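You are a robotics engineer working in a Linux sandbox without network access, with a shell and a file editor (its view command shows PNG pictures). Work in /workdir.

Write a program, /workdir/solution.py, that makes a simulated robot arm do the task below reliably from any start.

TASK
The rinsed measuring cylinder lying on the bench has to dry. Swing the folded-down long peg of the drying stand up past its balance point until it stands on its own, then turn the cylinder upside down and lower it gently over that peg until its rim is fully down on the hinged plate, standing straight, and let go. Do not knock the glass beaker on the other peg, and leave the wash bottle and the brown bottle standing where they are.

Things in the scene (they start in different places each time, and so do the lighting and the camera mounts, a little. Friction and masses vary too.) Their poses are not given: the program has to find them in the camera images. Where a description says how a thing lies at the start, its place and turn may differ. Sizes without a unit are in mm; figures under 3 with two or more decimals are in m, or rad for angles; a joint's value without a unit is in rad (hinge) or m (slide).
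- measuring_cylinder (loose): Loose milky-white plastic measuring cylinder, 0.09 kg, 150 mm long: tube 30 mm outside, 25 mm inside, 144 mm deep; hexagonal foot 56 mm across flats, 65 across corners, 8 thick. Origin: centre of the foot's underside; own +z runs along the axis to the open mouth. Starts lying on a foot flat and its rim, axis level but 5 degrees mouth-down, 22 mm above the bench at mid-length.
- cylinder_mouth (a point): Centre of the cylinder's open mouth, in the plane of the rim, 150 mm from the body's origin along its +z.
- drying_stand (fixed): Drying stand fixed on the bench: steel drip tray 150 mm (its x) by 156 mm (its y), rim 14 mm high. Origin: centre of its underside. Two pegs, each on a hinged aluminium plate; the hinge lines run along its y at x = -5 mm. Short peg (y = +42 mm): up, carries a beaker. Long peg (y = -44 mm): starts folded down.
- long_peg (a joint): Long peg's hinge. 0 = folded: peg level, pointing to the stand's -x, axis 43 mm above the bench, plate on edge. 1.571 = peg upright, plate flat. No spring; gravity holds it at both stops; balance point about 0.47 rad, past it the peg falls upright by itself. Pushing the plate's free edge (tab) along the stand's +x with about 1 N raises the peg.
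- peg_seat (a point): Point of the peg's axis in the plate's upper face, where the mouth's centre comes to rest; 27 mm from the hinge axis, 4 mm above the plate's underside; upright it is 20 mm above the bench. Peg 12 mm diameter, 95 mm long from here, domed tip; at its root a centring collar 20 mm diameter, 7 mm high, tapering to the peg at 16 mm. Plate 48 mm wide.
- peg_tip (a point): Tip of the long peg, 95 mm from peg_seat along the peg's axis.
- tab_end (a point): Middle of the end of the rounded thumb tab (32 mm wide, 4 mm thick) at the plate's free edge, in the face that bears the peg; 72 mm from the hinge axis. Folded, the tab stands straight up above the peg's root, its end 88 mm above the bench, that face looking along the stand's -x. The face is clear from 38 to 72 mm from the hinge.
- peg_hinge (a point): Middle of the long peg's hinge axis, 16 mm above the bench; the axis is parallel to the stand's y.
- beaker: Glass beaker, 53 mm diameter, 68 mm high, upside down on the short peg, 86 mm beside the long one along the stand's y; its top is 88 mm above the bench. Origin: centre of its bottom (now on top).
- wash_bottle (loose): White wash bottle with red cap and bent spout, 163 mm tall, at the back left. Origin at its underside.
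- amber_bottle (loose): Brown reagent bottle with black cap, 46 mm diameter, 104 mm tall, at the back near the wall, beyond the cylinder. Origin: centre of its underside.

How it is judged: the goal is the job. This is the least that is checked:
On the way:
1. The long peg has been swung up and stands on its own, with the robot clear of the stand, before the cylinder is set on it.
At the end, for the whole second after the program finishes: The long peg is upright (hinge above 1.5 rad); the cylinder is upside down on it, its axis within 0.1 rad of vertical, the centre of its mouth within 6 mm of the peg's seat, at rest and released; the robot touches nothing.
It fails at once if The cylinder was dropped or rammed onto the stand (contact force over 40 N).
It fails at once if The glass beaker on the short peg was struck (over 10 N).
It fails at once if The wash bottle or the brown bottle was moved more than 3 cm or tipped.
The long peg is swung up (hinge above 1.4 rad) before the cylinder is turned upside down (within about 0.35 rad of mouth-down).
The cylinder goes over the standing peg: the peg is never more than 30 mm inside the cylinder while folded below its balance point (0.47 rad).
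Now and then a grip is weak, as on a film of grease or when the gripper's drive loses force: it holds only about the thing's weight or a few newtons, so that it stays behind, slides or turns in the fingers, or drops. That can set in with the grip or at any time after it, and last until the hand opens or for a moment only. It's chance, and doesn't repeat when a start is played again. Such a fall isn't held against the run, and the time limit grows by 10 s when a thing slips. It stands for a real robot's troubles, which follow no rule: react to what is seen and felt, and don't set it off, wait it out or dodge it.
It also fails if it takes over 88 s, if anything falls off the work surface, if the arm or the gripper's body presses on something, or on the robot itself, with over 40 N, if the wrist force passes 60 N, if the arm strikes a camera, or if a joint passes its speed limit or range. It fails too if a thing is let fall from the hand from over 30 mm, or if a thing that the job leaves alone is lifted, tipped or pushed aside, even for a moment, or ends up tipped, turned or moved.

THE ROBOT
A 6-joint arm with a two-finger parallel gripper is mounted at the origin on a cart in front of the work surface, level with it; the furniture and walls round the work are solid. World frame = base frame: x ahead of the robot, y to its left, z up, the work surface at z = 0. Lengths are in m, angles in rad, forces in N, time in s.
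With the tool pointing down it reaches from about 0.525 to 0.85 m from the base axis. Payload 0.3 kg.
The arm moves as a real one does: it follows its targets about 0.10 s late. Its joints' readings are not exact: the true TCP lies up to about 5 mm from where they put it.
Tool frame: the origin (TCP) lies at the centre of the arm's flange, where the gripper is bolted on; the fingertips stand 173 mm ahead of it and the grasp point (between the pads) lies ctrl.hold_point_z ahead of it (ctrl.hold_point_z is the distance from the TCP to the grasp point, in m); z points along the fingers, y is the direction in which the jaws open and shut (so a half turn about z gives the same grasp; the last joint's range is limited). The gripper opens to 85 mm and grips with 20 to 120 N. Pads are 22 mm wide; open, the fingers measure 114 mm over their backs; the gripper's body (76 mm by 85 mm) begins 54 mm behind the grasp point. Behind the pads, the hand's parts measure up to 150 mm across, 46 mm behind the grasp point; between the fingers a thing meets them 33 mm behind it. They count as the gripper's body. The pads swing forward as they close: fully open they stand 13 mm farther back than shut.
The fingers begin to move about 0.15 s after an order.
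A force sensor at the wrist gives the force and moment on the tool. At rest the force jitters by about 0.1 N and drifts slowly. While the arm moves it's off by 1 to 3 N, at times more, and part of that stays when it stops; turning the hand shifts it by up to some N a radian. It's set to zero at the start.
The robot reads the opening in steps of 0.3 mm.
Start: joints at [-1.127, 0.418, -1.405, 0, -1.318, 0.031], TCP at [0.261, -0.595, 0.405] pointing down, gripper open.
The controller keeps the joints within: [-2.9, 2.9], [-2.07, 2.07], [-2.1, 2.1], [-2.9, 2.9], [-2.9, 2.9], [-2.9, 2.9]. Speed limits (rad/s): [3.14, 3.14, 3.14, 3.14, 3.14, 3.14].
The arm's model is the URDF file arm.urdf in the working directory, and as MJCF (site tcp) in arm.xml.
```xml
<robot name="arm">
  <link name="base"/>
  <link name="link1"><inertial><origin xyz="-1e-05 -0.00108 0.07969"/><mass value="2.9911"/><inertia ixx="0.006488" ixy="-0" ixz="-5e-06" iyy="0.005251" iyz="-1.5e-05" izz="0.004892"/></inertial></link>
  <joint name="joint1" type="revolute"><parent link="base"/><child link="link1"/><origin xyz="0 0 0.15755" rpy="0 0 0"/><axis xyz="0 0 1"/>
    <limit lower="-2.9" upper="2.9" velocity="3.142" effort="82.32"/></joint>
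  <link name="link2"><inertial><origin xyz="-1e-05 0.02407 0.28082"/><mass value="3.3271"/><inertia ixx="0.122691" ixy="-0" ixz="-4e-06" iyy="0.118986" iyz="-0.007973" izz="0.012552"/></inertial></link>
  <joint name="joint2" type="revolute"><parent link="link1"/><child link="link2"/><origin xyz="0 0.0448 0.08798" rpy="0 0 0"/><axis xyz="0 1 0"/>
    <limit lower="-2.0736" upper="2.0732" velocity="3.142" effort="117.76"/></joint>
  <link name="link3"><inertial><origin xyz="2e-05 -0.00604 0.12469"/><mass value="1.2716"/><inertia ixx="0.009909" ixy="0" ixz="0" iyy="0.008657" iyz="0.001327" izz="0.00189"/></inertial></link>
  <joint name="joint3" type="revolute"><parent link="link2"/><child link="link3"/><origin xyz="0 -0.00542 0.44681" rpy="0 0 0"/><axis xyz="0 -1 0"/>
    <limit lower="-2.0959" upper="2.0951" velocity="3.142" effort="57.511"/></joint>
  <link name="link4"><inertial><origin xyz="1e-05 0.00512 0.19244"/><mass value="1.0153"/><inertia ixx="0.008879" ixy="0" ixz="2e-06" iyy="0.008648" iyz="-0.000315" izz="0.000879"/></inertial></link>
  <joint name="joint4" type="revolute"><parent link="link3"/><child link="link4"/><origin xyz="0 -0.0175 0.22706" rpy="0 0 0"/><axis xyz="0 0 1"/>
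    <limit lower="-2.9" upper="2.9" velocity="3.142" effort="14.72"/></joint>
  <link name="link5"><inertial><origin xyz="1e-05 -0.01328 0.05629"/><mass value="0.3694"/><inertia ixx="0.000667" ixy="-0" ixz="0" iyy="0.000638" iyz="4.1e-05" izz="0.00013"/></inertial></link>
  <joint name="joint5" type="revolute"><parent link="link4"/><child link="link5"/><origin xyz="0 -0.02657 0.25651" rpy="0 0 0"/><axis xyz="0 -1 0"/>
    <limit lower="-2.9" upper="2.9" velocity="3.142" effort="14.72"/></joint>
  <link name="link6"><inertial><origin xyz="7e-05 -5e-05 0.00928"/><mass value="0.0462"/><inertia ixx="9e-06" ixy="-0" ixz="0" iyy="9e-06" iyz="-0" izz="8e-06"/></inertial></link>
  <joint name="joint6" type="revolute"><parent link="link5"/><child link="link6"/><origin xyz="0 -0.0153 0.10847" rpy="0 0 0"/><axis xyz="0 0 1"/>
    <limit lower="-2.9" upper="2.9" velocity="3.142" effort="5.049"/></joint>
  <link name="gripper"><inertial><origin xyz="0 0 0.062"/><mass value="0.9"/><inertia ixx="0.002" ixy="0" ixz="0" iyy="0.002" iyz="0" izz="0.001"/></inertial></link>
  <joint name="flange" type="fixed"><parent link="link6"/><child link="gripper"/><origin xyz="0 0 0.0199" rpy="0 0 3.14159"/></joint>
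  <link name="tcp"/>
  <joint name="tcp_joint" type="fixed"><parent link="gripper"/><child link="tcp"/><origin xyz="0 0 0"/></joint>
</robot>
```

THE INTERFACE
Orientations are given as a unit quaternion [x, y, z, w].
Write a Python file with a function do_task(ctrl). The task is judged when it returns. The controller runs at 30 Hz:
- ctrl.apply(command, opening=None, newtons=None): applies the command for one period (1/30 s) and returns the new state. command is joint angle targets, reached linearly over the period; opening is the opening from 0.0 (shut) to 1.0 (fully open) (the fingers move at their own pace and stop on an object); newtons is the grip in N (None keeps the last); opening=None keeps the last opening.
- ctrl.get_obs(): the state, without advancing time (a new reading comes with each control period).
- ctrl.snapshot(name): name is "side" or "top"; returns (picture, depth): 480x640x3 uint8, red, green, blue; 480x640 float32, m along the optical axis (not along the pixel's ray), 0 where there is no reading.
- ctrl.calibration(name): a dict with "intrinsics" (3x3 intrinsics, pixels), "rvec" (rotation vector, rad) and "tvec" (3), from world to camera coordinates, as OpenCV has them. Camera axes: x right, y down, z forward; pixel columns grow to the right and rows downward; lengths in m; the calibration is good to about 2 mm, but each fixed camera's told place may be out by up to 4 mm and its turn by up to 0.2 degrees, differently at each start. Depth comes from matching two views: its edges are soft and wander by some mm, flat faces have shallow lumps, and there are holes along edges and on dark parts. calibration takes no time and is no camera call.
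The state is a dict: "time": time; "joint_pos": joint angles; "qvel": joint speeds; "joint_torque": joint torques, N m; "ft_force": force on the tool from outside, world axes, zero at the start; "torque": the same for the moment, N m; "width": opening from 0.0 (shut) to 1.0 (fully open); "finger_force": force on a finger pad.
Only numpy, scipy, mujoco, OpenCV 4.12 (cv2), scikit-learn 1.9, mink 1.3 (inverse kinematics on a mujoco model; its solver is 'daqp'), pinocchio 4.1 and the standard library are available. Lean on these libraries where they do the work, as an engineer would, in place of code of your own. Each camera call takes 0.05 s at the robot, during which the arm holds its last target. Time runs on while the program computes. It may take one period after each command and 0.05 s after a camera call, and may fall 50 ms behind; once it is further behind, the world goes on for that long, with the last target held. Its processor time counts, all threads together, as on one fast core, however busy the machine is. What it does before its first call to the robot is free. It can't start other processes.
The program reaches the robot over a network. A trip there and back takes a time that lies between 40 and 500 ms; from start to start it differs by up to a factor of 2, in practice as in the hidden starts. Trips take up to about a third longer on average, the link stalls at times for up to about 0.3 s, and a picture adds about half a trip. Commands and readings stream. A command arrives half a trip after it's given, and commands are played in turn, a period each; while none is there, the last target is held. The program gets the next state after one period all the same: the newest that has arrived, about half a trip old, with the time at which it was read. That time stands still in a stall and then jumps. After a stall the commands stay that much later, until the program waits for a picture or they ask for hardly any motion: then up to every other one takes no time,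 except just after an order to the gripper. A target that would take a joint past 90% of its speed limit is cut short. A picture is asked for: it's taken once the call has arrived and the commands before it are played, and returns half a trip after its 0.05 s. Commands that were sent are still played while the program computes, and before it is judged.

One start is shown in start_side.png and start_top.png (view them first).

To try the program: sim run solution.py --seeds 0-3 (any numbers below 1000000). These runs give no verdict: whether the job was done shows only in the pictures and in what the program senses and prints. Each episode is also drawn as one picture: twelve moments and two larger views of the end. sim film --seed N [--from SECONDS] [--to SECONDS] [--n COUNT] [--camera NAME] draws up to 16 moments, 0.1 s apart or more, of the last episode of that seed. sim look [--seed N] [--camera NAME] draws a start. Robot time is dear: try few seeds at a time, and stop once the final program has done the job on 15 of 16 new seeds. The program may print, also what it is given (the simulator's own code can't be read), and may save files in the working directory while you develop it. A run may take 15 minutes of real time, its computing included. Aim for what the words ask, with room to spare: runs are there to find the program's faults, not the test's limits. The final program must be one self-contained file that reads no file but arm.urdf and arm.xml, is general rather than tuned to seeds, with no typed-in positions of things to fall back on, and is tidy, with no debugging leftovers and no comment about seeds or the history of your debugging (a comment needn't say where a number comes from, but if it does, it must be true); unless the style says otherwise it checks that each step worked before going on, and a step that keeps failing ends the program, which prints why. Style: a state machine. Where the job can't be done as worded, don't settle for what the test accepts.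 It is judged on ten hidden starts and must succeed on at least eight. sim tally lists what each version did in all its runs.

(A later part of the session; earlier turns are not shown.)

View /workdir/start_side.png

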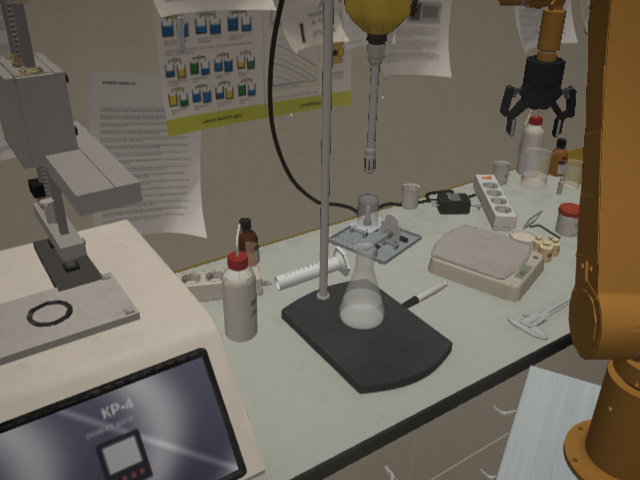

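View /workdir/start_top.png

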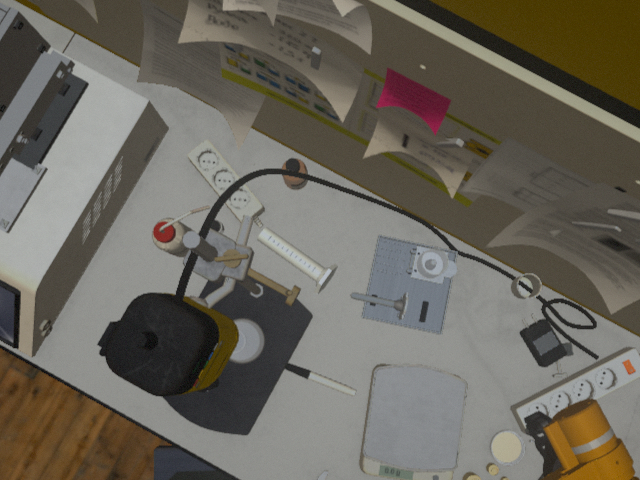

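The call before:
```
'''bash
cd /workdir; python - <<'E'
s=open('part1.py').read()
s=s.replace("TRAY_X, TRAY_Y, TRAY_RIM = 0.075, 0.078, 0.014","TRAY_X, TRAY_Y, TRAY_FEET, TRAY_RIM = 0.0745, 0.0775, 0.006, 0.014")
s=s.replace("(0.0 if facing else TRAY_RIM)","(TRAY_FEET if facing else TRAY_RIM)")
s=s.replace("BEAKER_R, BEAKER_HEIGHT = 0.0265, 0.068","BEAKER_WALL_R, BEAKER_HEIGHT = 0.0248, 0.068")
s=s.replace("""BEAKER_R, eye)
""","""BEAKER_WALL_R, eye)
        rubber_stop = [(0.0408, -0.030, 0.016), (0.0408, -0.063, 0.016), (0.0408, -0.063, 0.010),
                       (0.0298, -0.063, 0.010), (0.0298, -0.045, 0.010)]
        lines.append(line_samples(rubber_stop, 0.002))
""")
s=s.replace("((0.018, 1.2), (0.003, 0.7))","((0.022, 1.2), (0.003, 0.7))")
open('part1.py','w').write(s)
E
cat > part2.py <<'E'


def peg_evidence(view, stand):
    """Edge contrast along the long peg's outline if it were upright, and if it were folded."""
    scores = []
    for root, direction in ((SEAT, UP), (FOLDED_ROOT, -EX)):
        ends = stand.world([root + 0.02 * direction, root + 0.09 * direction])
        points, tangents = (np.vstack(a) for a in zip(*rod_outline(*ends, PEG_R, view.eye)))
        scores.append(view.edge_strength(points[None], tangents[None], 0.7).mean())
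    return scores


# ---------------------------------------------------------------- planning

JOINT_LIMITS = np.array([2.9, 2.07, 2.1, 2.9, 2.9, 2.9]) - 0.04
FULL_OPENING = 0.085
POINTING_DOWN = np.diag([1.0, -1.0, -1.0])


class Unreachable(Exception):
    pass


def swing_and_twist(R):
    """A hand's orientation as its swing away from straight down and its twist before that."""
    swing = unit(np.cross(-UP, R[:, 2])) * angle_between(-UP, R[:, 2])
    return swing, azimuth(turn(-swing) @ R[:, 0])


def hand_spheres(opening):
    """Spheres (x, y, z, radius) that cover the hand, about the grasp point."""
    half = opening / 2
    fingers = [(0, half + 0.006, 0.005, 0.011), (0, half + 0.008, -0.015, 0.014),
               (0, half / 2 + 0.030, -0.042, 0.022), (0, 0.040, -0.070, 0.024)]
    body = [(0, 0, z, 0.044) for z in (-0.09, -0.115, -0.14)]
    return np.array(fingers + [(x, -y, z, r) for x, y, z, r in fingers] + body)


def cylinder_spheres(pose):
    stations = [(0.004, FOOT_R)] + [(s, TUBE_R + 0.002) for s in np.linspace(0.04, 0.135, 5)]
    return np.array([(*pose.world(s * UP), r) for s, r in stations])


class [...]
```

```text
[ 0.50342512 -0.47466541  0.        ] 0.6037173734224806 [ 0.00409732 -0.00310372  0.00896813] 0.529988883104374 [ 0.58119931 -0.3506176   0.02894666] (np.float64(0.41424503856082023), np.float64(0.9841110593326018))
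False
False
[[np.float64(0.2662709140308364), np.float64(0.5122677678763194)], [np.float64(0.35136652412241526), np.float64(0.36250942817515286)]]
0.3490658503988659 1.1344640137963142 0 0 [0.    0.025 0.045] [-0.58  0.7  -1.48  0.42 -0.98  1.39] [-1.24  0.67 -1.65  1.25 -1.27 -2.27]
0.3490658503988659 1.1344640137963142 -1 1 [0.    0.007 0.045] [-0.58  0.7  -1.48  0.42 -0.98 -1.76] [-1.24  0.67 -1.65  1.25 -1.27  0.87]
0.3490658503988659 1.3962634015954636 0 0 [0.    0.025 0.045] [-0.58  0.7  -1.48  0.42 -0.98  1.39] [-1.22  0.78 -1.45  1.09 -1.47 -2.26]
0.3490658503988659 1.3962634015954636 -1 1 [0.    0.007 0.045] [-0.58  0.7  -1.48  0.42 -0.98 -1.76] [-1.22  0.78 -1.45  1.09 -1.47  0.88]
0.3490658503988659 0.8726646259971648 0 0 [0.    0.025 0.045] [-0.58  0.7  -1.48  0.42 -0.98  1.39] [-1.23  0.57 -1.83  1.46 -1.07 -2.31]
0.3490658503988659 0.8726646259971648 -1 1 [0.    0.007 0.045] [-0.58  0.7  -1.48  0.42 -0.98 -1.76] [-1.23  0.57 -1.83  1.46 -1.07  0.83]
0.17453292519943295 1.1344640137963142 0 0 [-0.002 -0.005  0.045] [-0.51  0.69 -1.48  0.21 -0.96  1.58] [-1.27  0.75 -1.64  1.38 -1.39 -2.38]
0.17453292519943295 1.1344640137963142 -1 1 [-0.002 -0.005  0.045] [-0.51  0.69 -1.48  0.21 -0.96 -1.56] [-1.27  0.75 -1.64  1.38 -1.39  0.76]
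0.17453292519943295 1.3962634015954636 0 0 [-0.002 -0.005  0.045] [-0.51  0.69 -1.48  0.21 -0.96  1.58] [-1.25  0.86 -1.43  1.21 -1.58 -2.33]
0.17453292519943295 1.3962634015954636 -1 1 [-0.002 -0.005  0.045] [-0.51  0.69 -1.48  0.21 -0.96 -1.56] [-1.25  0.86 -1.43  1.21 -1.58  0.81]
unreachable 0.17453292519943295 0.8726646259971648
0.0 1.1344640137963142 0 0 [-0.029 -0.027  0.032] [-0.43  0.7  -1.47 -0.   -0.97  1.78] [-1.3   0.84 -1.62  1.48 -1.53 -2.47]
0.0 1.1344640137963142 -1 1 [-0.029 -0.027  0.032] [-0.43  0.7  -1.47 -0.   -0.97 -1.37] [-1.3   0.84 -1.62  1.48 -1.53  0.68]
0.0 1.3962634015954636 0 0 [-0.029 -0.027  0.021] [-0.43  0.7  -1.47 -0.   -0.97  1.78] [-1.27  0.95 -1.4   1.32 -1.7  -2.38]
0.0 1.3962634015954636 -1 1 [-0.029 -0.027  0.021] [-0.43  0.7  -1.47 -0.   -0.97 -1.37] [-1.27  0.95 -1.4   1.32 -1.7   0.76]
unreachable 0.0 0.8726646259971648
0 >> 0.000187476098786242 0.7833633359999999 0.311327449
[ 0.51098718 -0.42415903  0.        ] 0.6068121545158184 [ 0.00035536  0.00131313 -0.00191685] 0.5973019085064469 [ 0.56994216 -0.30538583  0.02739216] (np.float64(0.4628748576868712), np.float64(0.9758287329725118))
False
False
[[np.float64(0.35601243126205107), np.float64(0.5021464085277603)], [np.float64(0.2144718415177231), np.float64(0.39912905910613505)]]
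0.3490658503988659 1.1344640137963142 0 0 [-0.003  0.002  0.045] [-0.53  0.65 -1.58  0.44 -0.93  1.4 ] [-1.19  0.62 -1.74  1.25 -1.27 -2.31]
0.3490658503988659 1.1344640137963142 -1 1 [-0.003  0.003  0.045] [-0.53  0.65 -1.58  0.44 -0.93 -1.74] [-1.19  0.62 -1.74  1.25 -1.27  0.83]
0.3490658503988659 1.3962634015954636 0 0 [-0.003 -0.004  0.045] [-0.53  0.65 -1.58  0.44 -0.93  1.4 ] [-1.17  0.73 -1.55  1.08 -1.46 -2.3 ]
0.3490658503988659 1.3962634015954636 -1 1 [-0.003  0.005  0.045] [-0.53  0.65 -1.58  0.44 -0.93 -1.74] [-1.17  0.73 -1.55  1.08 -1.46  0.84]
unreachable 0.3490658503988659 0.8726646259971648
0.17453292519943295 1.1344640137963142 0 0 [-0.006 -0.014  0.045] [-0.45  0.64 -1.58  0.22 -0.91  1.62] [-1.23  0.71 -1.73  1.36 -1.4  -2.43]
0.17453292519943295 1.1344640137963142 -1 1 [-0.006 -0.014  0.045] [-0.45  0.64 -1.58  0.22 -0.91 -1.52] [-1.23  0.71 -1.73  1.36 -1.4   0.72]
0.17453292519943295 1.3962634015954636 0 0 [-0.006 -0.014  0.045] [-0.45  0.64 -1.58  0.22 -0.91  1.62] [-1.2   0.81 -1.53  1.19 -1.58 -2.38]
0.17453292519943295 1.3962634015954636 -1 1 [-0.006 -0.014  0.045] [-0.45  0.64 -1.58  0.22 -0.91 -1.52] [-1.2   0.81 -1.53  1.19 -1.58  0.77]
unreachable 0.17453292519943295 0.8726646259971648
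0.0 1.1344640137963142 0 0 [-0.041 -0.037  0.033] [-0.38  0.65 -1.57 -0.   -0.93  1.83] [-1.25  0.8  -1.71  1.46 -1.54 -2.51]
0.0 1.1344640137963142 -1 1 [-0.041 -0.037  0.033] [-0.38  0.65 -1.57 -0.   -0.93 -1.31] [-1.25  0.8  -1.71  1.46 -1.54  0.63]
0.0 1.3962634015954636 0 0 [-0.041 -0.037  0.03 ] [-0.38  0.65 -1.57 -0.   -0.93  1.83] [-1.22  0.9  -1.5   1.29 -1.7  -2.43]
0.0 1.3962634015954636 -1 1 [-0.041 -0.037  0.03 ] [-0.38  0.65 -1.57 -0.   -0.93 -1.31] [-1.22  0.9  -1.5   1.29 -1.7   0.71]
unreachable 0.0 0.8726646259971648
1 >> -0.0026922090332818904 0.8580876049999999 0.36352056999999993
[ 0.53714501 -0.44998357  0.        ] 0.5750656977950196 [-0.00285674 -0.00491256  0.00579864] 0.5944443413714087 [ 0.53078835 -0.29054183  0.02673995] (np.float64(0.5255840269024543), np.float64(0.9928014246778739))
False
False
[[np.float64(0.34981205571101526), np.float64(0.49917519801638044)], [np.float64(0.2560786837060056), np.float64(0.5080504037451428)]]
0.3490658503988659 1.1344640137963142 0 0 [-0.006  0.003  0.045] [-0.53  0.54 -1.76  0.45 -0.68  1.87] [-1.16  0.66 -1.67  1.25 -1.27 -2.28]
0.3490658503988659 1.1344640137963142 -1 1 [-0.006  0.011  0.045] [-0.53  0.54 -1.76  0.45 -0.68 -1.27] [-1.16  0.66 -1.67  1.25 -1.27  0.86]
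0.3490658503988659 1.3962634015954636 0 -1 [-0.006 -0.006  0.045] [-0.53  0.54 -1.76  0.45 -0.68  1.87] [-1.14  0.77 -1.48  1.09 -1.47 -2.27]
0.3490658503988659 1.3962634015954636 -1 0 [-0.006  0.016  0.045] [-0.53  0.54 -1.76  0.45 -0.68 -1.27] [-1.14  0.77 -1.48  1.09 -1.47  0.87]
unreachable 0.3490658503988659 0.8726646259971648
0.17453292519943295 1.1344640137963142 0 0 [-0.007 -0.013  0.045] [-0.46  0.57 -1.69  0.19 -0.77  2.14] [-1.19  0.74 -1.66  1.37 -1.39 -2.39]
0.17453292519943295 1.1344640137963142 -1 1 [-0.007 -0.013  0.045] [-0.46  0.57 -1.69  0.19 -0.77 -1.  ] [-1.19  0.74 -1.66  1.37 -1.39  0.75]
0.17453292519943295 1.3962634015954636 0 -1 [-0.007 -0.013  0.045] [-0.46  0.57 -1.69  0.19 -0.77  2.14] [-1.17  0.85 -1.46  1.2  -1.58 -2.34]
0.17453292519943295 1.3962634015954636 -1 0 [-0.007 -0.013  0.045] [-0.46  0.57 -1.69  0.19 -0.77 -1.  ] [-1.17  0.85 -1.46  1.2  -1.58  0.8 ]
unreachable 0.17453292519943295 0.8726646259971648
0.0 1.1344640137963142 0 0 [-0.039 -0.035  0.041] [-0.4   0.62 -1.61 -0.   -0.91  2.33] [-1.22  0.83 -1.64  1.48 -1.53 -2.48]
0.0 1.1344640137963142 -1 1 [-0.039 -0.035  0.041] [-0.4   0.62 -1.61 -0.   -0.91 -0.81] [-1.22  0.83 -1.64  1.48 -1.53  0.66]
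0.0 1.3962634015954636 0 -1 [-0.039 -0.035  0.03 ] [-0.4   0.62 -1.61 -0.   -0.91  2.33] [-1.19  0.93 -1.43  1.31 -1.7  -2.39]
0.0 1.3962634015954636 -1 0 [-0.039 -0.035  0.03 ] [-0.4   0.62 -1.61 -0.   -0.91 -0.81] [-1.19  0.93 -1.43  1.31 -1.7   0.75]
unreachable 0.0 0.8726646259971648
2 >> -0.005619327011523779 0.9713299369999997 0.3492767640000003
[ 0.52481018 -0.45777602  0.        ] 0.6126262946429025 [-0.0004134   0.00010102 -0.00052032] 0.5984118709675197 [ 0.55849227 -0.30384597  0.03050612] (np.float64(0.44237909134464976), np.float64(0.9767518034751183))
False
False
[[np.float64(0.37375516785214524), np.float64(0.5532907435741597)], [np.float64(0.263273100721448), np.float64(0.41551617647801364)]]
0.3490658503988659 1.1344640137963142 0 0 [-0.007  0.001  0.045] [-0.54  0.62 -1.62  0.45 -0.9   1.45] [-1.19  0.66 -1.66  1.24 -1.25 -2.26]
0.3490658503988659 1.1344640137963142 -1 1 [-0.007  0.006  0.045] [-0.54  0.62 -1.62  0.45 -0.9  -1.69] [-1.19  0.66 -1.66  1.24 -1.25  0.88]
0.3490658503988659 1.3962634015954636 0 0 [-0.007 -0.001  0.045] [-0.54  0.62 -1.62  0.45 -0.9   1.45] [-1.17  0.77 -1.47  1.08 -1.46 -2.26]
0.3490658503988659 1.3962634015954636 -1 1 [-0.007  0.008  0.045] [-0.54  0.62 -1.62  0.45 -0.9  -1.69] [-1.17  0.77 -1.47  1.08 -1.46  0.88]
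unreachable 0.3490658503988659 0.8726646259971648
0.17453292519943295 1.1344640137963142 0 0 [-0.009 -0.015  0.045] [-0.46  0.62 -1.61  0.22 -0.89  1.68] [-1.22  0.74 -1.66  1.36 -1.38 -2.38]
0.17453292519943295 1.1344640137963142 -1 1 [-0.009 -0.015  0.045] [-0.46  0.62 -1.61  0.22 -0.89 -1.46] [-1.22  0.74 -1.66  1.36 -1.38  0.77]
0.17453292519943295 1.3962634015954636 0 0 [-0.009 -0.015  0.045] [-0.46  0.62 -1.61  0.22 -0.89  1.68] [-1.2   0.84 -1.45  1.2  -1.57 -2.33]
0.17453292519943295 1.3962634015954636 -1 1 [-0.009 -0.015  0.045] [-0.46  0.62 -1.61  0.22 -0.89 -1.46] [-1.2   0.84 -1.45  1.2  -1.57  0.81]
unreachable 0.17453292519943295 0.8726646259971648
0.0 1.1344640137963142 0 0 [-0.039 -0.029  0.03 ] [-0.38  0.63 -1.59 -0.   -0.92  1.89] [-1.25  0.83 -1.64  1.47 -1.52 -2.46]
0.0 1.1344640137963142 -1 1 [-0.039 -0.029  0.03 ] [-0.38  0.63 -1.59 -0.   -0.92 -1.25] [-1.25  0.83 -1.64  1.47 -1.52  0.68]
0.0 1.3962634015954636 0 0 [-0.039 -0.029  0.02 ] [-0.38  0.63 -1.59 -0.   -0.92  1.89] [-1.22  0.93 -1.42  1.3  -1.69 -2.38]
0.0 1.3962634015954636 -1 1 [-0.039 -0.029  0.02 ] [-0.38  0.63 -1.59 -0.   -0.92 -1.25] [-1.22  0.93 -1.42  1.3  -1.69  0.76]
unreachable 0.0 0.8726646259971648
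3 >> -0.006910772802475534 0.8744957680000001 0.33122220499999955
[ 0.55629513 -0.43654318  0.        ] 0.5908725354828488 [-0.00376659 -0.00119887 -0.00120224] 0.5979527604994965 [ 0.54947925 -0.30536841  0.02821189] (np.float64(0.4571423619858538), np.float64(0.9945158695951738))
False
False
[[np.float64(0.33470742962692696), np.float64(0.4338435956220015)], [np.float64(0.29996202863068355), np.float64(0.48116334853616455)]]
0.3490658503988659 1.1344640137963142 0 0 [ 0.003 -0.005  0.045] [-0.55  0.61 -1.65  0.46 -0.86  1.51] [-1.12  0.66 -1.65  1.24 -1.25 -2.25]
0.3490658503988659 1.1344640137963142 -1 1 [0.003 0.009 0.045] [-0.55  0.61 -1.65  0.46 -0.86 -1.63] [-1.12  0.66 -1.65  1.24 -1.25  0.89]
0.3490658503988659 1.3962634015954636 0 0 [ 0.003 -0.006  0.045] [-0.55  0.61 -1.65  0.46 -0.86  1.51] [-1.1   0.77 -1.46  1.08 -1.46 -2.25]
0.3490658503988659 1.3962634015954636 -1 1 [0.003 0.012 0.045] [-0.55  0.61 -1.65  0.46 -0.86 -1.63] [-1.1   0.77 -1.46  1.08 -1.46  0.89]
unreachable 0.3490658503988659 0.8726646259971648
0.17453292519943295 1.1344640137963142 0 0 [-0.011 -0.018  0.045] [-0.47  0.61 -1.63  0.22 -0.86  1.74] [-1.16  0.74 -1.64  1.36 -1.38 -2.37]
0.17453292519943295 1.1344640137963142 -1 1 [-0.011 -0.018  0.045] [-0.47  0.61 -1.63  0.22 -0.86 -1.4 ] [-1.16  0.74 -1.64  1.36 -1.38  0.77]
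0.17453292519943295 1.3962634015954636 0 0 [-0.011 -0.018  0.045] [-0.47  0.61 -1.63  0.22 -0.86  1.74] [-1.13  0.85 -1.43  1.2  -1.57 -2.32]
0.17453292519943295 1.3962634015954636 -1 1 [-0.011 -0.018  0.045] [-0.47  0.61 -1.63  0.22 -0.86 -1.4 ] [-1.13  0.85 -1.43  1.2  -1.57  0.82]
unreachable 0.17453292519943295 0.8726646259971648
0.0 1.1344640137963142 0 0 [-0.037 -0.037  0.039] [-0.39  0.63 -1.6  -0.   -0.91  1.96] [-1.18  0.83 -1.62  1.47 -1.51 -2.46]
0.0 1.1344640137963142 -1 1 [-0.037 -0.037  0.039] [-0.39  0.63 -1.6  -0.   -0.91 -1.18] [-1.18  0.83 -1.62  1.47 -1.51  0.68]
0.0 1.3962634015954636 0 0 [-0.037 -0.037  0.033] [-0.39  0.63 -1.6  -0.   -0.91  1.96] [-1.15  0.94 -1.41  1.3  -1.69 -2.37]
0.0 1.3962634015954636 -1 1 [-0.037 -0.037  0.033] [-0.39  0.63 -1.6  -0.   -0.91 -1.18] [-1.15  0.94 -1.41  1.3  -1.69  0.77]
unreachable 0.0 0.8726646259971648
4 >> 0.003386466036048896 0.9676212719999997 0.2973407470000007
[ 0.52171592 -0.38498712  0.        ] 0.5777632140097675 [-0.00127353 -0.00164191  0.00169393] 0.6147202533763767 [ 0.61183775 -0.30772442  0.0312105 ] (np.float64(0.4910192380195794), np.float64(0.9738395744159841))
False
False
[[np.float64(0.3906779981130166), np.float64(0.43842013307595346)], [np.float64(0.20395638663875054), np.float64(0.3621643379228338)]]
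0.3490658503988659 1.1344640137963142 0 0 [-0.004 -0.013  0.045] [-0.51  0.72 -1.45  0.41 -1.02  1.34] [-1.14  0.59 -1.79  1.23 -1.26 -2.33]
0.3490658503988659 1.1344640137963142 -1 1 [-0.004 -0.013  0.045] [-0.51  0.72 -1.45  0.41 -1.02 -1.81] [-1.14  0.59 -1.79  1.23 -1.26  0.81]
0.3490658503988659 1.3962634015954636 0 0 [-0.004 -0.013  0.045] [-0.51  0.72 -1.45  0.41 -1.02  1.34] [-1.11  0.69 -1.61  1.07 -1.44 -2.33]
0.3490658503988659 1.3962634015954636 -1 1 [-0.004 -0.013  0.045] [-0.51  0.72 -1.45  0.41 -1.02 -1.81] [-1.11  0.69 -1.61  1.07 -1.44  0.82]
0.3490658503988659 0.8726646259971648 0 0 [-0.004 -0.013  0.045] [-0.51  0.72 -1.45  0.41 -1.02  1.34] [-1.14  0.49 -1.96  1.44 -1.07 -2.36]
0.3490658503988659 0.8726646259971648 -1 1 [-0.004 -0.013  0.045] [-0.51  0.72 -1.45  0.41 -1.02 -1.81] [-1.14  0.49 -1.96  1.44 -1.07  0.78]
0.17453292519943295 1.1344640137963142 0 0 [-0.027 -0.035  0.045] [-0.43  0.7  -1.46  0.21 -0.98  1.52] [-1.18  0.67 -1.78  1.35 -1.39 -2.44]
0.17453292519943295 1.1344640137963142 -1 1 [-0.027 -0.035  0.045] [-0.43  0.7  -1.46  0.21 -0.98 -1.62] [-1.18  0.67 -1.78  1.35 -1.39  0.7 ]
0.17453292519943295 1.3962634015954636 0 0 [-0.027 -0.035  0.045] [-0.43  0.7  -1.46  0.21 -0.98  1.52] [-1.15  0.77 -1.59  1.17 -1.56 -2.4 ]
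0.17453292519943295 1.3962634015954636 -1 1 [-0.027 -0.035  0.045] [-0.43  0.7  -1.46  0.21 -0.98 -1.62] [-1.15  0.77 -1.59  1.17 -1.56  0.74]
0.17453292519943295 0.8726646259971648 0 0 [-0.027 -0.035  0.045] [-0.43  0.7  -1.46  0.21 -0.98  1.52] [-1.19  0.58 -1.97  1.57 -1.23 -2.52]
0.17453292519943295 0.8726646259971648 -1 1 [-0.027 -0.035  0.045] [-0.43  0.7  -1.46  0.21 -0.98 -1.62] [-1.19  0.58 -1.97  1.57 -1.23  0.62]
0.0 1.1344640137963142 0 0 [-0.045 -0.044  0.029] [-0.36  0.7  -1.47 -0.   -0.97  1.71] [-1.2   0.77 -1.76  1.44 -1.53 -2.54]
0.0 1.1344640137963142 -1 1 [-0.045 -0.044  0.029] [-0.36  0.7  -1.47 -0.   -0.97 -1.43] [-1.2   0.77 -1.76  1.44 -1.53  0.61]
0.0 1.3962634015954636 0 0 [-0.045 -0.044  0.03 ] [-0.36  0.7  -1.47 -0.   -0.97  1.71] [-1.17  0.86 -1.56  1.27 -1.69 -2.46]
0.0 1.3962634015954636 -1 1 [-0.045 -0.044  0.03 ] [-0.36  0.7  -1.47 -0.   -0.97 -1.43] [-1.17  0.86 -1.56  1.27 -1.69  0.68]
0.0 0.8726646259971648 0 0 [-0.045 -0.046  0.028] [-0.36  0.7  -1.47 -0.   -0.97  1.71] [-1.22  0.69 -1.95  1.67 -1.4  -2.64]
0.0 0.8726646259971648 -1 1 [-0.045 -0.046  0.028] [-0.36  0.7  -1.47 -0.   -0.97 -1.43] [-1.22  0.69 -1.95  1.67 -1.4   0.5 ]
5 >> -0.013084392589390911 0.8849851849999997 0.46378698200000024
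[ 0.52126919 -0.45097819  0.        ] 0.507671913608731 [ 0.00010232 -0.00081381  0.00139678] 0.5884651334886695 [ 0.57355686 -0.34293077  0.02815794] (np.float64(0.44485559533502234), np.float64(0.9814114165816629))
False
False
[[np.float64(0.32758084306335855), np.float64(0.40563477294029365)], [np.float64(0.22332273704363195), np.float64(0.4513113950516097)]]
0.3490658503988659 1.1344640137963142 0 0 [-0.004  0.021  0.045] [-0.58  0.67 -1.53  0.44 -0.9   1.54] [-1.19  0.65 -1.68  1.24 -1.26 -2.27]
0.3490658503988659 1.1344640137963142 -1 1 [-0.004  0.013  0.045] [-0.58  0.67 -1.53  0.44 -0.9  -1.6 ] [-1.19  0.65 -1.68  1.24 -1.26  0.87]
0.3490658503988659 1.3962634015954636 0 0 [-0.004  0.021  0.045] [-0.58  0.67 -1.53  0.44 -0.9   1.54] [-1.17  0.76 -1.49  1.08 -1.46 -2.27]
0.3490658503988659 1.3962634015954636 -1 1 [-0.004  0.016  0.045] [-0.58  0.67 -1.53  0.44 -0.9  -1.6 ] [-1.17  0.76 -1.49  1.08 -1.46  0.87]
0.3490658503988659 0.8726646259971648 0 0 [-0.004  0.021  0.045] [-0.58  0.67 -1.53  0.44 -0.9   1.54] [-1.18  0.55 -1.86  1.44 -1.06 -2.31]
0.3490658503988659 0.8726646259971648 -1 1 [-0.004  0.012  0.045] [-0.58  0.67 -1.53  0.44 -0.9  -1.6 ] [-1.18  0.55 -1.86  1.44 -1.06  0.83]
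0.17453292519943295 1.1344640137963142 0 0 [-0.007 -0.009  0.045] [-0.5   0.68 -1.51  0.21 -0.91  1.76] [-1.23  0.73 -1.67  1.36 -1.38 -2.39]
0.17453292519943295 1.1344640137963142 -1 1 [-0.007 -0.009  0.045] [-0.5   0.68 -1.51  0.21 -0.91 -1.38] [-1.23  0.73 -1.67  1.36 -1.38  0.75]
0.17453292519943295 1.3962634015954636 0 0 [-0.007 -0.009  0.045] [-0.5   0.68 -1.51  0.21 -0.91  1.76] [-1.2   0.84 -1.47  1.19 -1.57 -2.34]
0.17453292519943295 1.3962634015954636 -1 1 [-0.007 -0.009  0.045] [-0.5   0.68 -1.51  0.21 -0.91 -1.38] [-1.2   0.84 -1.47  1.19 -1.57  0.8 ]
0.17453292519943295 0.8726646259971648 0 0 [-0.007 -0.009  0.042] [-0.5   0.68 -1.51  0.21 -0.91  1.76] [-1.23  0.63 -1.86  1.59 -1.21 -2.47]
0.17453292519943295 0.8726646259971648 -1 1 [-0.007 -0.009  0.042] [-0.5   0.68 -1.51  0.21 -0.91 -1.38] [-1.23  0.63 -1.86  1.59 -1.21  0.67]
0.0 1.1344640137963142 0 0 [-0.033 -0.031  0.03 ] [-0.43  0.7  -1.48 -0.   -0.96  1.96] [-1.25  0.82 -1.65  1.47 -1.52 -2.48]
0.0 1.1344640137963142 -1 1 [-0.033 -0.031  0.03 ] [-0.43  0.7  -1.48 -0.   -0.96 -1.19] [-1.25  0.82 -1.65  1.47 -1.52  0.67]
0.0 1.3962634015954636 0 0 [-0.033 -0.031  0.032] [-0.43  0.7  -1.48 -0.   -0.96  1.96] [-1.22  0.92 -1.44  1.3  -1.69 -2.39]
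0.0 1.3962634015954636 -1 1 [-0.033 -0.031  0.032] [-0.43  0.7  -1.48 -0.   -0.96 -1.19] [-1.22  0.92 -1.44  1.3  -1.69  0.75]
0.0 0.8726646259971648 0 0 [-0.033 -0.031  0.027] [-0.43  0.7  -1.48 -0.   -0.96  1.96] [-1.26  0.73 -1.85  1.69 -1.37 -2.59]
0.0 0.8726646259971648 -1 1 [-0.033 -0.031  0.027] [-0.43  0.7  -1.48 -0.   -0.96 -1.19] [-1.26  0.73 -1.85  1.69 -1.37  0.55]
6 >> -0.003963063629244359 1.0834275580000003 0.4597171720000013
[ 0.52362117 -0.42546626  0.        ] 0.5878982236904762 [-0.00183891 -0.00245477  0.00262438] 0.6146780842272814 [ 0.57146751 -0.31788055  0.03093996] (np.float64(0.4627601017938444), np.float64(0.9935623311864246))
False
False
[[np.float64(0.359414508865172), np.float64(0.45470417986957107)], [np.float64(0.21717875649307467), np.float64(0.48222785363660253)]]
0.3490658503988659 1.1344640137963142 0 0 [-0.003  0.004  0.045] [-0.55  0.67 -1.54  0.42 -1.    1.28] [-1.16  0.62 -1.73  1.24 -1.26 -2.3 ]
0.3490658503988659 1.1344640137963142 -1 1 [-0.003  0.007  0.045] [-0.55  0.67 -1.54  0.42 -1.   -1.86] [-1.16  0.62 -1.73  1.24 -1.26  0.85]
0.3490658503988659 1.3962634015954636 0 0 [-0.003 -0.     0.045] [-0.55  0.67 -1.54  0.42 -1.    1.28] [-1.14  0.73 -1.54  1.08 -1.45 -2.29]
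0.3490658503988659 1.3962634015954636 -1 1 [-0.003  0.007  0.045] [-0.55  0.67 -1.54  0.42 -1.   -1.86] [-1.14  0.73 -1.54  1.08 -1.45  0.85]
0.3490658503988659 0.8726646259971648 0 0 [-0.003  0.007  0.045] [-0.55  0.67 -1.54  0.42 -1.    1.28] [-1.16  0.52 -1.9   1.44 -1.06 -2.33]
0.3490658503988659 0.8726646259971648 -1 1 [-0.003  0.007  0.045] [-0.55  0.67 -1.54  0.42 -1.   -1.86] [-1.16  0.52 -1.9   1.44 -1.06  0.81]
0.17453292519943295 1.1344640137963142 0 0 [-0.011 -0.023  0.044] [-0.47  0.65 -1.56  0.22 -0.95  1.47] [-1.2   0.71 -1.72  1.36 -1.39 -2.41]
0.17453292519943295 1.1344640137963142 -1 1 [-0.011 -0.023  0.044] [-0.47  0.65 -1.56  0.22 -0.95 -1.67] [-1.2   0.71 -1.72  1.36 -1.39  0.73]
0.17453292519943295 1.3962634015954636 0 0 [-0.011 -0.023  0.045] [-0.47  0.65 -1.56  0.22 -0.95  1.47] [-1.17  0.81 -1.52  1.18 -1.57 -2.36]
0.17453292519943295 1.3962634015954636 -1 1 [-0.011 -0.023  0.045] [-0.47  0.65 -1.56  0.22 -0.95 -1.67] [-1.17  0.81 -1.52  1.18 -1.57  0.78]
unreachable 0.17453292519943295 0.8726646259971648
0.0 1.1344640137963142 0 0 [-0.041 -0.041  0.027] [-0.39  0.64 -1.57 -0.   -0.93  1.68] [-1.23  0.8  -1.7   1.46 -1.52 -2.5 ]
0.0 1.1344640137963142 -1 1 [-0.041 -0.041  0.027] [-0.39  0.64 -1.57 -0.   -0.93 -1.46] [-1.23  0.8  -1.7   1.46 -1.52  0.64]
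0.0 1.3962634015954636 0 0 [-0.041 -0.041  0.028] [-0.39  0.64 -1.57 -0.   -0.93  1.68] [-1.19  0.9  -1.49  1.29 -1.69 -2.42]
0.0 1.3962634015954636 -1 1 [-0.041 -0.041  0.028] [-0.39  0.64 -1.57 -0.   -0.93 -1.46] [-1.19  0.9  -1.49  1.29 -1.69  0.72]
unreachable 0.0 0.8726646259971648
7 >> -0.002645230657361367 1.0904279799999994 0.49907222200000056
[ 0.52820591 -0.42182946  0.        ] 0.567270544207981 [-8.41376209e-05 -4.17769569e-04  6.28137790e-04] 0.6067754247857113 [ 0.59487004 -0.3135634   0.02758647] (np.float64(0.4511866097674422), np.float64(0.9963179288920416))
False
False
[[np.float64(0.3538846897367819), np.float64(0.4919119756880503)], [np.float64(0.20255857060560564), np.float64(0.4294629863568195)]]
0.3490658503988659 1.1344640137963142 0 0 [-0.007 -0.011  0.045] [-0.52  0.68 -1.52  0.44 -0.89  1.58] [-1.16  0.63 -1.72  1.24 -1.26 -2.3 ]
0.3490658503988659 1.1344640137963142 -1 1 [-0.007 -0.011  0.045] [-0.52  0.68 -1.52  0.44 -0.89 -1.56] [-1.16  0.63 -1.72  1.24 -1.26  0.84]
0.3490658503988659 1.3962634015954636 0 0 [-0.007 -0.011  0.045] [-0.52  0.68 -1.52  0.44 -0.89  1.58] [-1.13  0.73 -1.54  1.08 -1.46 -2.29]
0.3490658503988659 1.3962634015954636 -1 1 [-0.007 -0.011  0.045] [-0.52  0.68 -1.52  0.44 -0.89 -1.56] [-1.13  0.73 -1.54  1.08 -1.46  0.85]
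0.3490658503988659 0.8726646259971648 0 0 [-0.007 -0.011  0.045] [-0.52  0.68 -1.52  0.44 -0.89  1.58] [-1.16  0.53 -1.9   1.45 -1.07 -2.34]
0.3490658503988659 0.8726646259971648 -1 1 [-0.007 -0.011  0.045] [-0.52  0.68 -1.52  0.44 -0.89 -1.56] [-1.16  0.53 -1.9   1.45 -1.07  0.81]
0.17453292519943295 1.1344640137963142 0 0 [-0.03  -0.037  0.045] [-0.45  0.69 -1.5   0.21 -0.91  1.8 ] [-1.2   0.71 -1.71  1.36 -1.39 -2.41]
0.17453292519943295 1.1344640137963142 -1 1 [-0.03  -0.037  0.045] [-0.45  0.69 -1.5   0.21 -0.91 -1.34] [-1.2   0.71 -1.71  1.36 -1.39  0.73]
0.17453292519943295 1.3962634015954636 0 0 [-0.03  -0.037  0.045] [-0.45  0.69 -1.5   0.21 -0.91  1.8 ] [-1.17  0.82 -1.51  1.19 -1.57 -2.37]
0.17453292519943295 1.3962634015954636 -1 1 [-0.03  -0.037  0.045] [-0.45  0.69 -1.5   0.21 -0.91 -1.34] [-1.17  0.82 -1.51  1.19 -1.57  0.78]
0.17453292519943295 0.8726646259971648 0 0 [-0.03  -0.037  0.045] [-0.45  0.69 -1.5   0.21 -0.91  1.8 ] [-1.2   0.62 -1.9   1.59 -1.22 -2.49]
0.17453292519943295 0.8726646259971648 -1 1 [-0.03  -0.037  0.045] [-0.45  0.69 -1.5   0.21 -0.91 -1.34] [-1.2   0.62 -1.9   1.59 -1.22  0.65]
0.0 1.1344640137963142 0 0 [-0.045 -0.045  0.035] [-0.38  0.71 -1.46 -0.   -0.97  2.  ] [-1.22  0.81 -1.69  1.46 -1.53 -2.5 ]
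0.0 1.1344640137963142 -1 1 [-0.045 -0.045  0.035] [-0.38  0.71 -1.46 -0.   -0.97 -1.15] [-1.22  0.81 -1.69  1.46 -1.53  0.64]
0.0 1.3962634015954636 0 0 [-0.045 -0.045  0.024] [-0.38  0.71 -1.46 -0.   -0.97  2.  ] [-1.19  0.9  -1.48  1.29 -1.69 -2.42]
0.0 1.3962634015954636 -1 1 [-0.045 -0.045  0.024] [-0.38  0.71 -1.46 -0.   -0.97 -1.15] [-1.19  0.9  -1.48  1.29 -1.69  0.72]
0.0 0.8726646259971648 0 0 [-0.045 -0.045  0.035] [-0.38  0.71 -1.46 -0.   -0.97  2.  ] [-1.23  0.72 -1.89  1.69 -1.39 -2.61]
0.0 0.8726646259971648 -1 1 [-0.045 -0.045  0.035] [-0.38  0.71 -1.46 -0.   -0.97 -1.15] [-1.23  0.72 -1.89  1.69 -1.39  0.53]
8 >> -0.011031041544095718 0.936329315 0.4559490319999995
[ 0.56866106 -0.45018212  0.        ] 0.5698985212118932 [ 0.00144225 -0.00303935  0.00620079] 0.5691403599392152 [ 0.58716624 -0.27944578  0.03187103] (np.float64(0.508991161134423), np.float64(0.9825509372018374))
False
False
[[np.float64(0.341050822533448), np.float64(0.44917771162121234)], [np.float64(0.2879801230894204), np.float64(0.4236117040254291)]]
0.3490658503988659 1.1344640137963142 0 0 [-0.012 -0.009  0.045] [-0.49  0.65 -1.57  0.43 -0.95  1.39] [-1.12  0.7  -1.58  1.24 -1.25 -2.22]
0.3490658503988659 1.1344640137963142 -1 1 [-0.012 -0.011  0.045] [-0.49  0.65 -1.57  0.43 -0.95 -1.75] [-1.12  0.7  -1.58  1.24 -1.25  0.92]
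0.3490658503988659 1.3962634015954636 0 0 [-0.012 -0.009  0.045] [-0.49  0.65 -1.57  0.43 -0.95  1.39] [-1.1   0.81 -1.38  1.09 -1.46 -2.21]
0.3490658503988659 1.3962634015954636 -1 1 [-0.012 -0.009  0.045] [-0.49  0.65 -1.57  0.43 -0.95 -1.75] [-1.1   0.81 -1.38  1.09 -1.46  0.93]
unreachable 0.3490658503988659 0.8726646259971648
0.17453292519943295 1.1344640137963142 0 0 [-0.028 -0.035  0.045] [-0.41  0.64 -1.57  0.22 -0.92  1.6 ] [-1.16  0.78 -1.58  1.37 -1.37 -2.33]
0.17453292519943295 1.1344640137963142 -1 1 [-0.028 -0.035  0.045] [-0.41  0.64 -1.57  0.22 -0.92 -1.54] [-1.16  0.78 -1.58  1.37 -1.37  0.81]
0.17453292519943295 1.3962634015954636 0 0 [-0.028 -0.035  0.045] [-0.41  0.64 -1.57  0.22 -0.92  1.6 ] [-1.13  0.89 -1.36  1.21 -1.57 -2.28]
0.17453292519943295 1.3962634015954636 -1 1 [-0.028 -0.035  0.045] [-0.41  0.64 -1.57  0.22 -0.92 -1.54] [-1.13  0.89 -1.36  1.21 -1.57  0.86]
unreachable 0.17453292519943295 0.8726646259971648
0.0 1.1344640137963142 0 0 [-0.046 -0.044  0.025] [-0.33  0.65 -1.56 -0.   -0.94  1.8 ] [-1.18  0.87 -1.56  1.49 -1.51 -2.42]
0.0 1.1344640137963142 -1 1 [-0.046 -0.044  0.025] [-0.33  0.65 -1.56 -0.   -0.94 -1.34] [-1.18  0.87 -1.56  1.49 -1.51  0.72]
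0.0 1.3962634015954636 0 0 [-0.046 -0.044  0.016] [-0.33  0.65 -1.56 -0.   -0.94  1.8 ] [-1.15  0.97 -1.33  1.32 -1.69 -2.33]
0.0 1.3962634015954636 -1 1 [-0.046 -0.044  0.016] [-0.33  0.65 -1.56 -0.   -0.94 -1.34] [-1.15  0.97 -1.33  1.32 -1.69  0.81]
unreachable 0.0 0.8726646259971648
9 >> -0.011799108902043975 0.9206805580000008 0.3126302919999997
[ 0.57003147 -0.45339239  0.        ] 0.5860443266544105 [-0.00118732 -0.00252775  0.00342645] 0.5559228544472699 [ 0.57235233 -0.31916906  0.03034361] (np.float64(0.4080480127681003), np.float64(0.9933988612037711))
False
False
[[np.float64(0.3683433759743959), np.float64(0.4888934622352025)], [np.float64(0.2619542177401962), np.float64(0.44611308423150736)]]
0.3490658503988659 1.1344640137963142 0 0 [-0.003 -0.01   0.045] [-0.55  0.66 -1.55  0.43 -0.96  1.37] [-1.11  0.69 -1.6   1.24 -1.25 -2.23]
0.3490658503988659 1.1344640137963142 -1 1 [-0.003  0.007  0.045] [-0.55  0.66 -1.55  0.43 -0.96 -1.77] [-1.11  0.69 -1.6   1.24 -1.25  0.91]
0.3490658503988659 1.3962634015954636 0 0 [-0.003 -0.002  0.045] [-0.55  0.66 -1.55  0.43 -0.96  1.37] [-1.09  0.8  -1.4   1.08 -1.46 -2.22]
0.3490658503988659 1.3962634015954636 -1 1 [-0.003  0.007  0.045] [-0.55  0.66 -1.55  0.43 -0.96 -1.77] [-1.09  0.8  -1.4   1.08 -1.46  0.92]
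0.3490658503988659 0.8726646259971648 0 0 [-0.003  0.     0.045] [-0.55  0.66 -1.55  0.43 -0.96  1.37] [-1.1   0.59 -1.78  1.44 -1.05 -2.27]
0.3490658503988659 0.8726646259971648 -1 1 [-0.003  0.007  0.045] [-0.55  0.66 -1.55  0.43 -0.96 -1.77] [-1.1   0.59 -1.78  1.44 -1.05  0.88]
0.17453292519943295 1.1344640137963142 0 0 [-0.013 -0.024  0.045] [-0.47  0.65 -1.55  0.22 -0.93  1.57] [-1.14  0.77 -1.59  1.37 -1.37 -2.34]
0.17453292519943295 1.1344640137963142 -1 1 [-0.013 -0.024  0.045] [-0.47  0.65 -1.55  0.22 -0.93 -1.57] [-1.14  0.77 -1.59  1.37 -1.37  0.8 ]
0.17453292519943295 1.3962634015954636 0 0 [-0.013 -0.024  0.045] [-0.47  0.65 -1.55  0.22 -0.93  1.57] [-1.12  0.88 -1.38  1.2  -1.57 -2.29]
0.17453292519943295 1.3962634015954636 -1 1 [-0.013 -0.024  0.045] [-0.47  0.65 -1.55  0.22 -0.93 -1.57] [-1.12  0.88 -1.38  1.2  -1.57  0.85]
unreachable 0.17453292519943295 0.8726646259971648
0.0 1.1344640137963142 0 0 [-0.035 -0.038  0.033] [-0.39  0.66 -1.55 -0.   -0.94  1.78] [-1.17  0.86 -1.58  1.48 -1.51 -2.43]
0.0 1.1344640137963142 -1 1 [-0.035 -0.038  0.033] [-0.39  0.66 -1.55 -0.   -0.94 -1.37] [-1.17  0.86 -1.58  1.48 -1.51  0.71]
0.0 1.3962634015954636 0 0 [-0.035 -0.038  0.01 ] [-0.39  0.66 -1.55 -0.   -0.94  1.78] [-1.14  0.96 -1.35  1.32 -1.69 -2.34]
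0.0 1.3962634015954636 -1 1 [-0.035 -0.038  0.01 ] [-0.39  0.66 -1.55 -0.   -0.94 -1.37] [-1.14  0.96 -1.35  1.32 -1.69  0.8 ]
unreachable 0.0 0.8726646259971648
10 >> -0.0030197810018873956 0.9788921759999987 0.41513063699999897
[ 0.52094428 -0.44165039  0.        ] 0.5464583814169118 [-0.01329884 -0.00574632 -0.00197473] 0.46743250093745614 [ 0.54102376 -0.28447904  0.02671682] (np.float64(0.42937829034252756), np.float64(0.9964084855418207))
False
False
[[np.float64(0.36741366966316474), np.float64(0.5010464876554375)], [np.float64(0.16964827996129614), np.float64(0.3716436900360128)]]
0.3490658503988659 1.1344640137963142 0 0 [-0.007 -0.005  0.045] [-0.53  0.57 -1.71  0.47 -0.81  1.57] [-1.18  0.63 -1.72  1.25 -1.27 -2.3 ]
0.3490658503988659 1.1344640137963142 -1 1 [-0.007 -0.016  0.045] [-0.53  0.57 -1.71  0.47 -0.81 -1.57] [-1.18  0.63 -1.72  1.25 -1.27  0.84]
0.3490658503988659 1.3962634015954636 0 0 [-0.007 -0.006  0.045] [-0.53  0.57 -1.71  0.47 -0.81  1.57] [-1.15  0.74 -1.53  1.09 -1.46 -2.3 ]
0.3490658503988659 1.3962634015954636 -1 1 [-0.007 -0.011  0.045] [-0.53  0.57 -1.71  0.47 -0.81 -1.57] [-1.15  0.74 -1.53  1.09 -1.46  0.85]
unreachable 0.3490658503988659 0.8726646259971648
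0.17453292519943295 1.1344640137963142 0 0 [-0.014 -0.025  0.045] [-0.44  0.58 -1.68  0.22 -0.83  1.82] [-1.21  0.72 -1.71  1.37 -1.4  -2.42]
0.17453292519943295 1.1344640137963142 -1 1 [-0.014 -0.025  0.045] [-0.44  0.58 -1.68  0.22 -0.83 -1.32] [-1.21  0.72 -1.71  1.37 -1.4   0.72]
0.17453292519943295 1.3962634015954636 0 0 [-0.014 -0.025  0.045] [-0.44  0.58 -1.68  0.22 -0.83  1.82] [-1.18  0.82 -1.51  1.2  -1.58 -2.37]
0.17453292519943295 1.3962634015954636 -1 1 [-0.014 -0.025  0.045] [-0.44  0.58 -1.68  0.22 -0.83 -1.32] [-1.18  0.82 -1.51  1.2  -1.58  0.78]
unreachable 0.17453292519943295 0.8726646259971648
0.0 1.1344640137963142 0 0 [-0.044 -0.045  0.035] [-0.37  0.61 -1.64 -0.   -0.9   2.04] [-1.24  0.81 -1.69  1.47 -1.54 -2.5 ]
0.0 1.1344640137963142 -1 1 [-0.044 -0.045  0.035] [-0.37  0.61 -1.64 -0.   -0.9  -1.1 ] [-1.24  0.81 -1.69  1.47 -1.54  0.64]
0.0 1.3962634015954636 0 0 [-0.044 -0.045  0.019] [-0.37  0.61 -1.64 -0.   -0.9   2.04] [-1.2   0.91 -1.48  1.3  -1.7  -2.42]
0.0 1.3962634015954636 -1 1 [-0.044 -0.045  0.019] [-0.37  0.61 -1.64 -0.   -0.9  -1.1 ] [-1.2   0.91 -1.48  1.3  -1.7   0.72]
unreachable 0.0 0.8726646259971648
11 >> -0.007207594382880583 1.0456025160000006 0.271806913999999
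```

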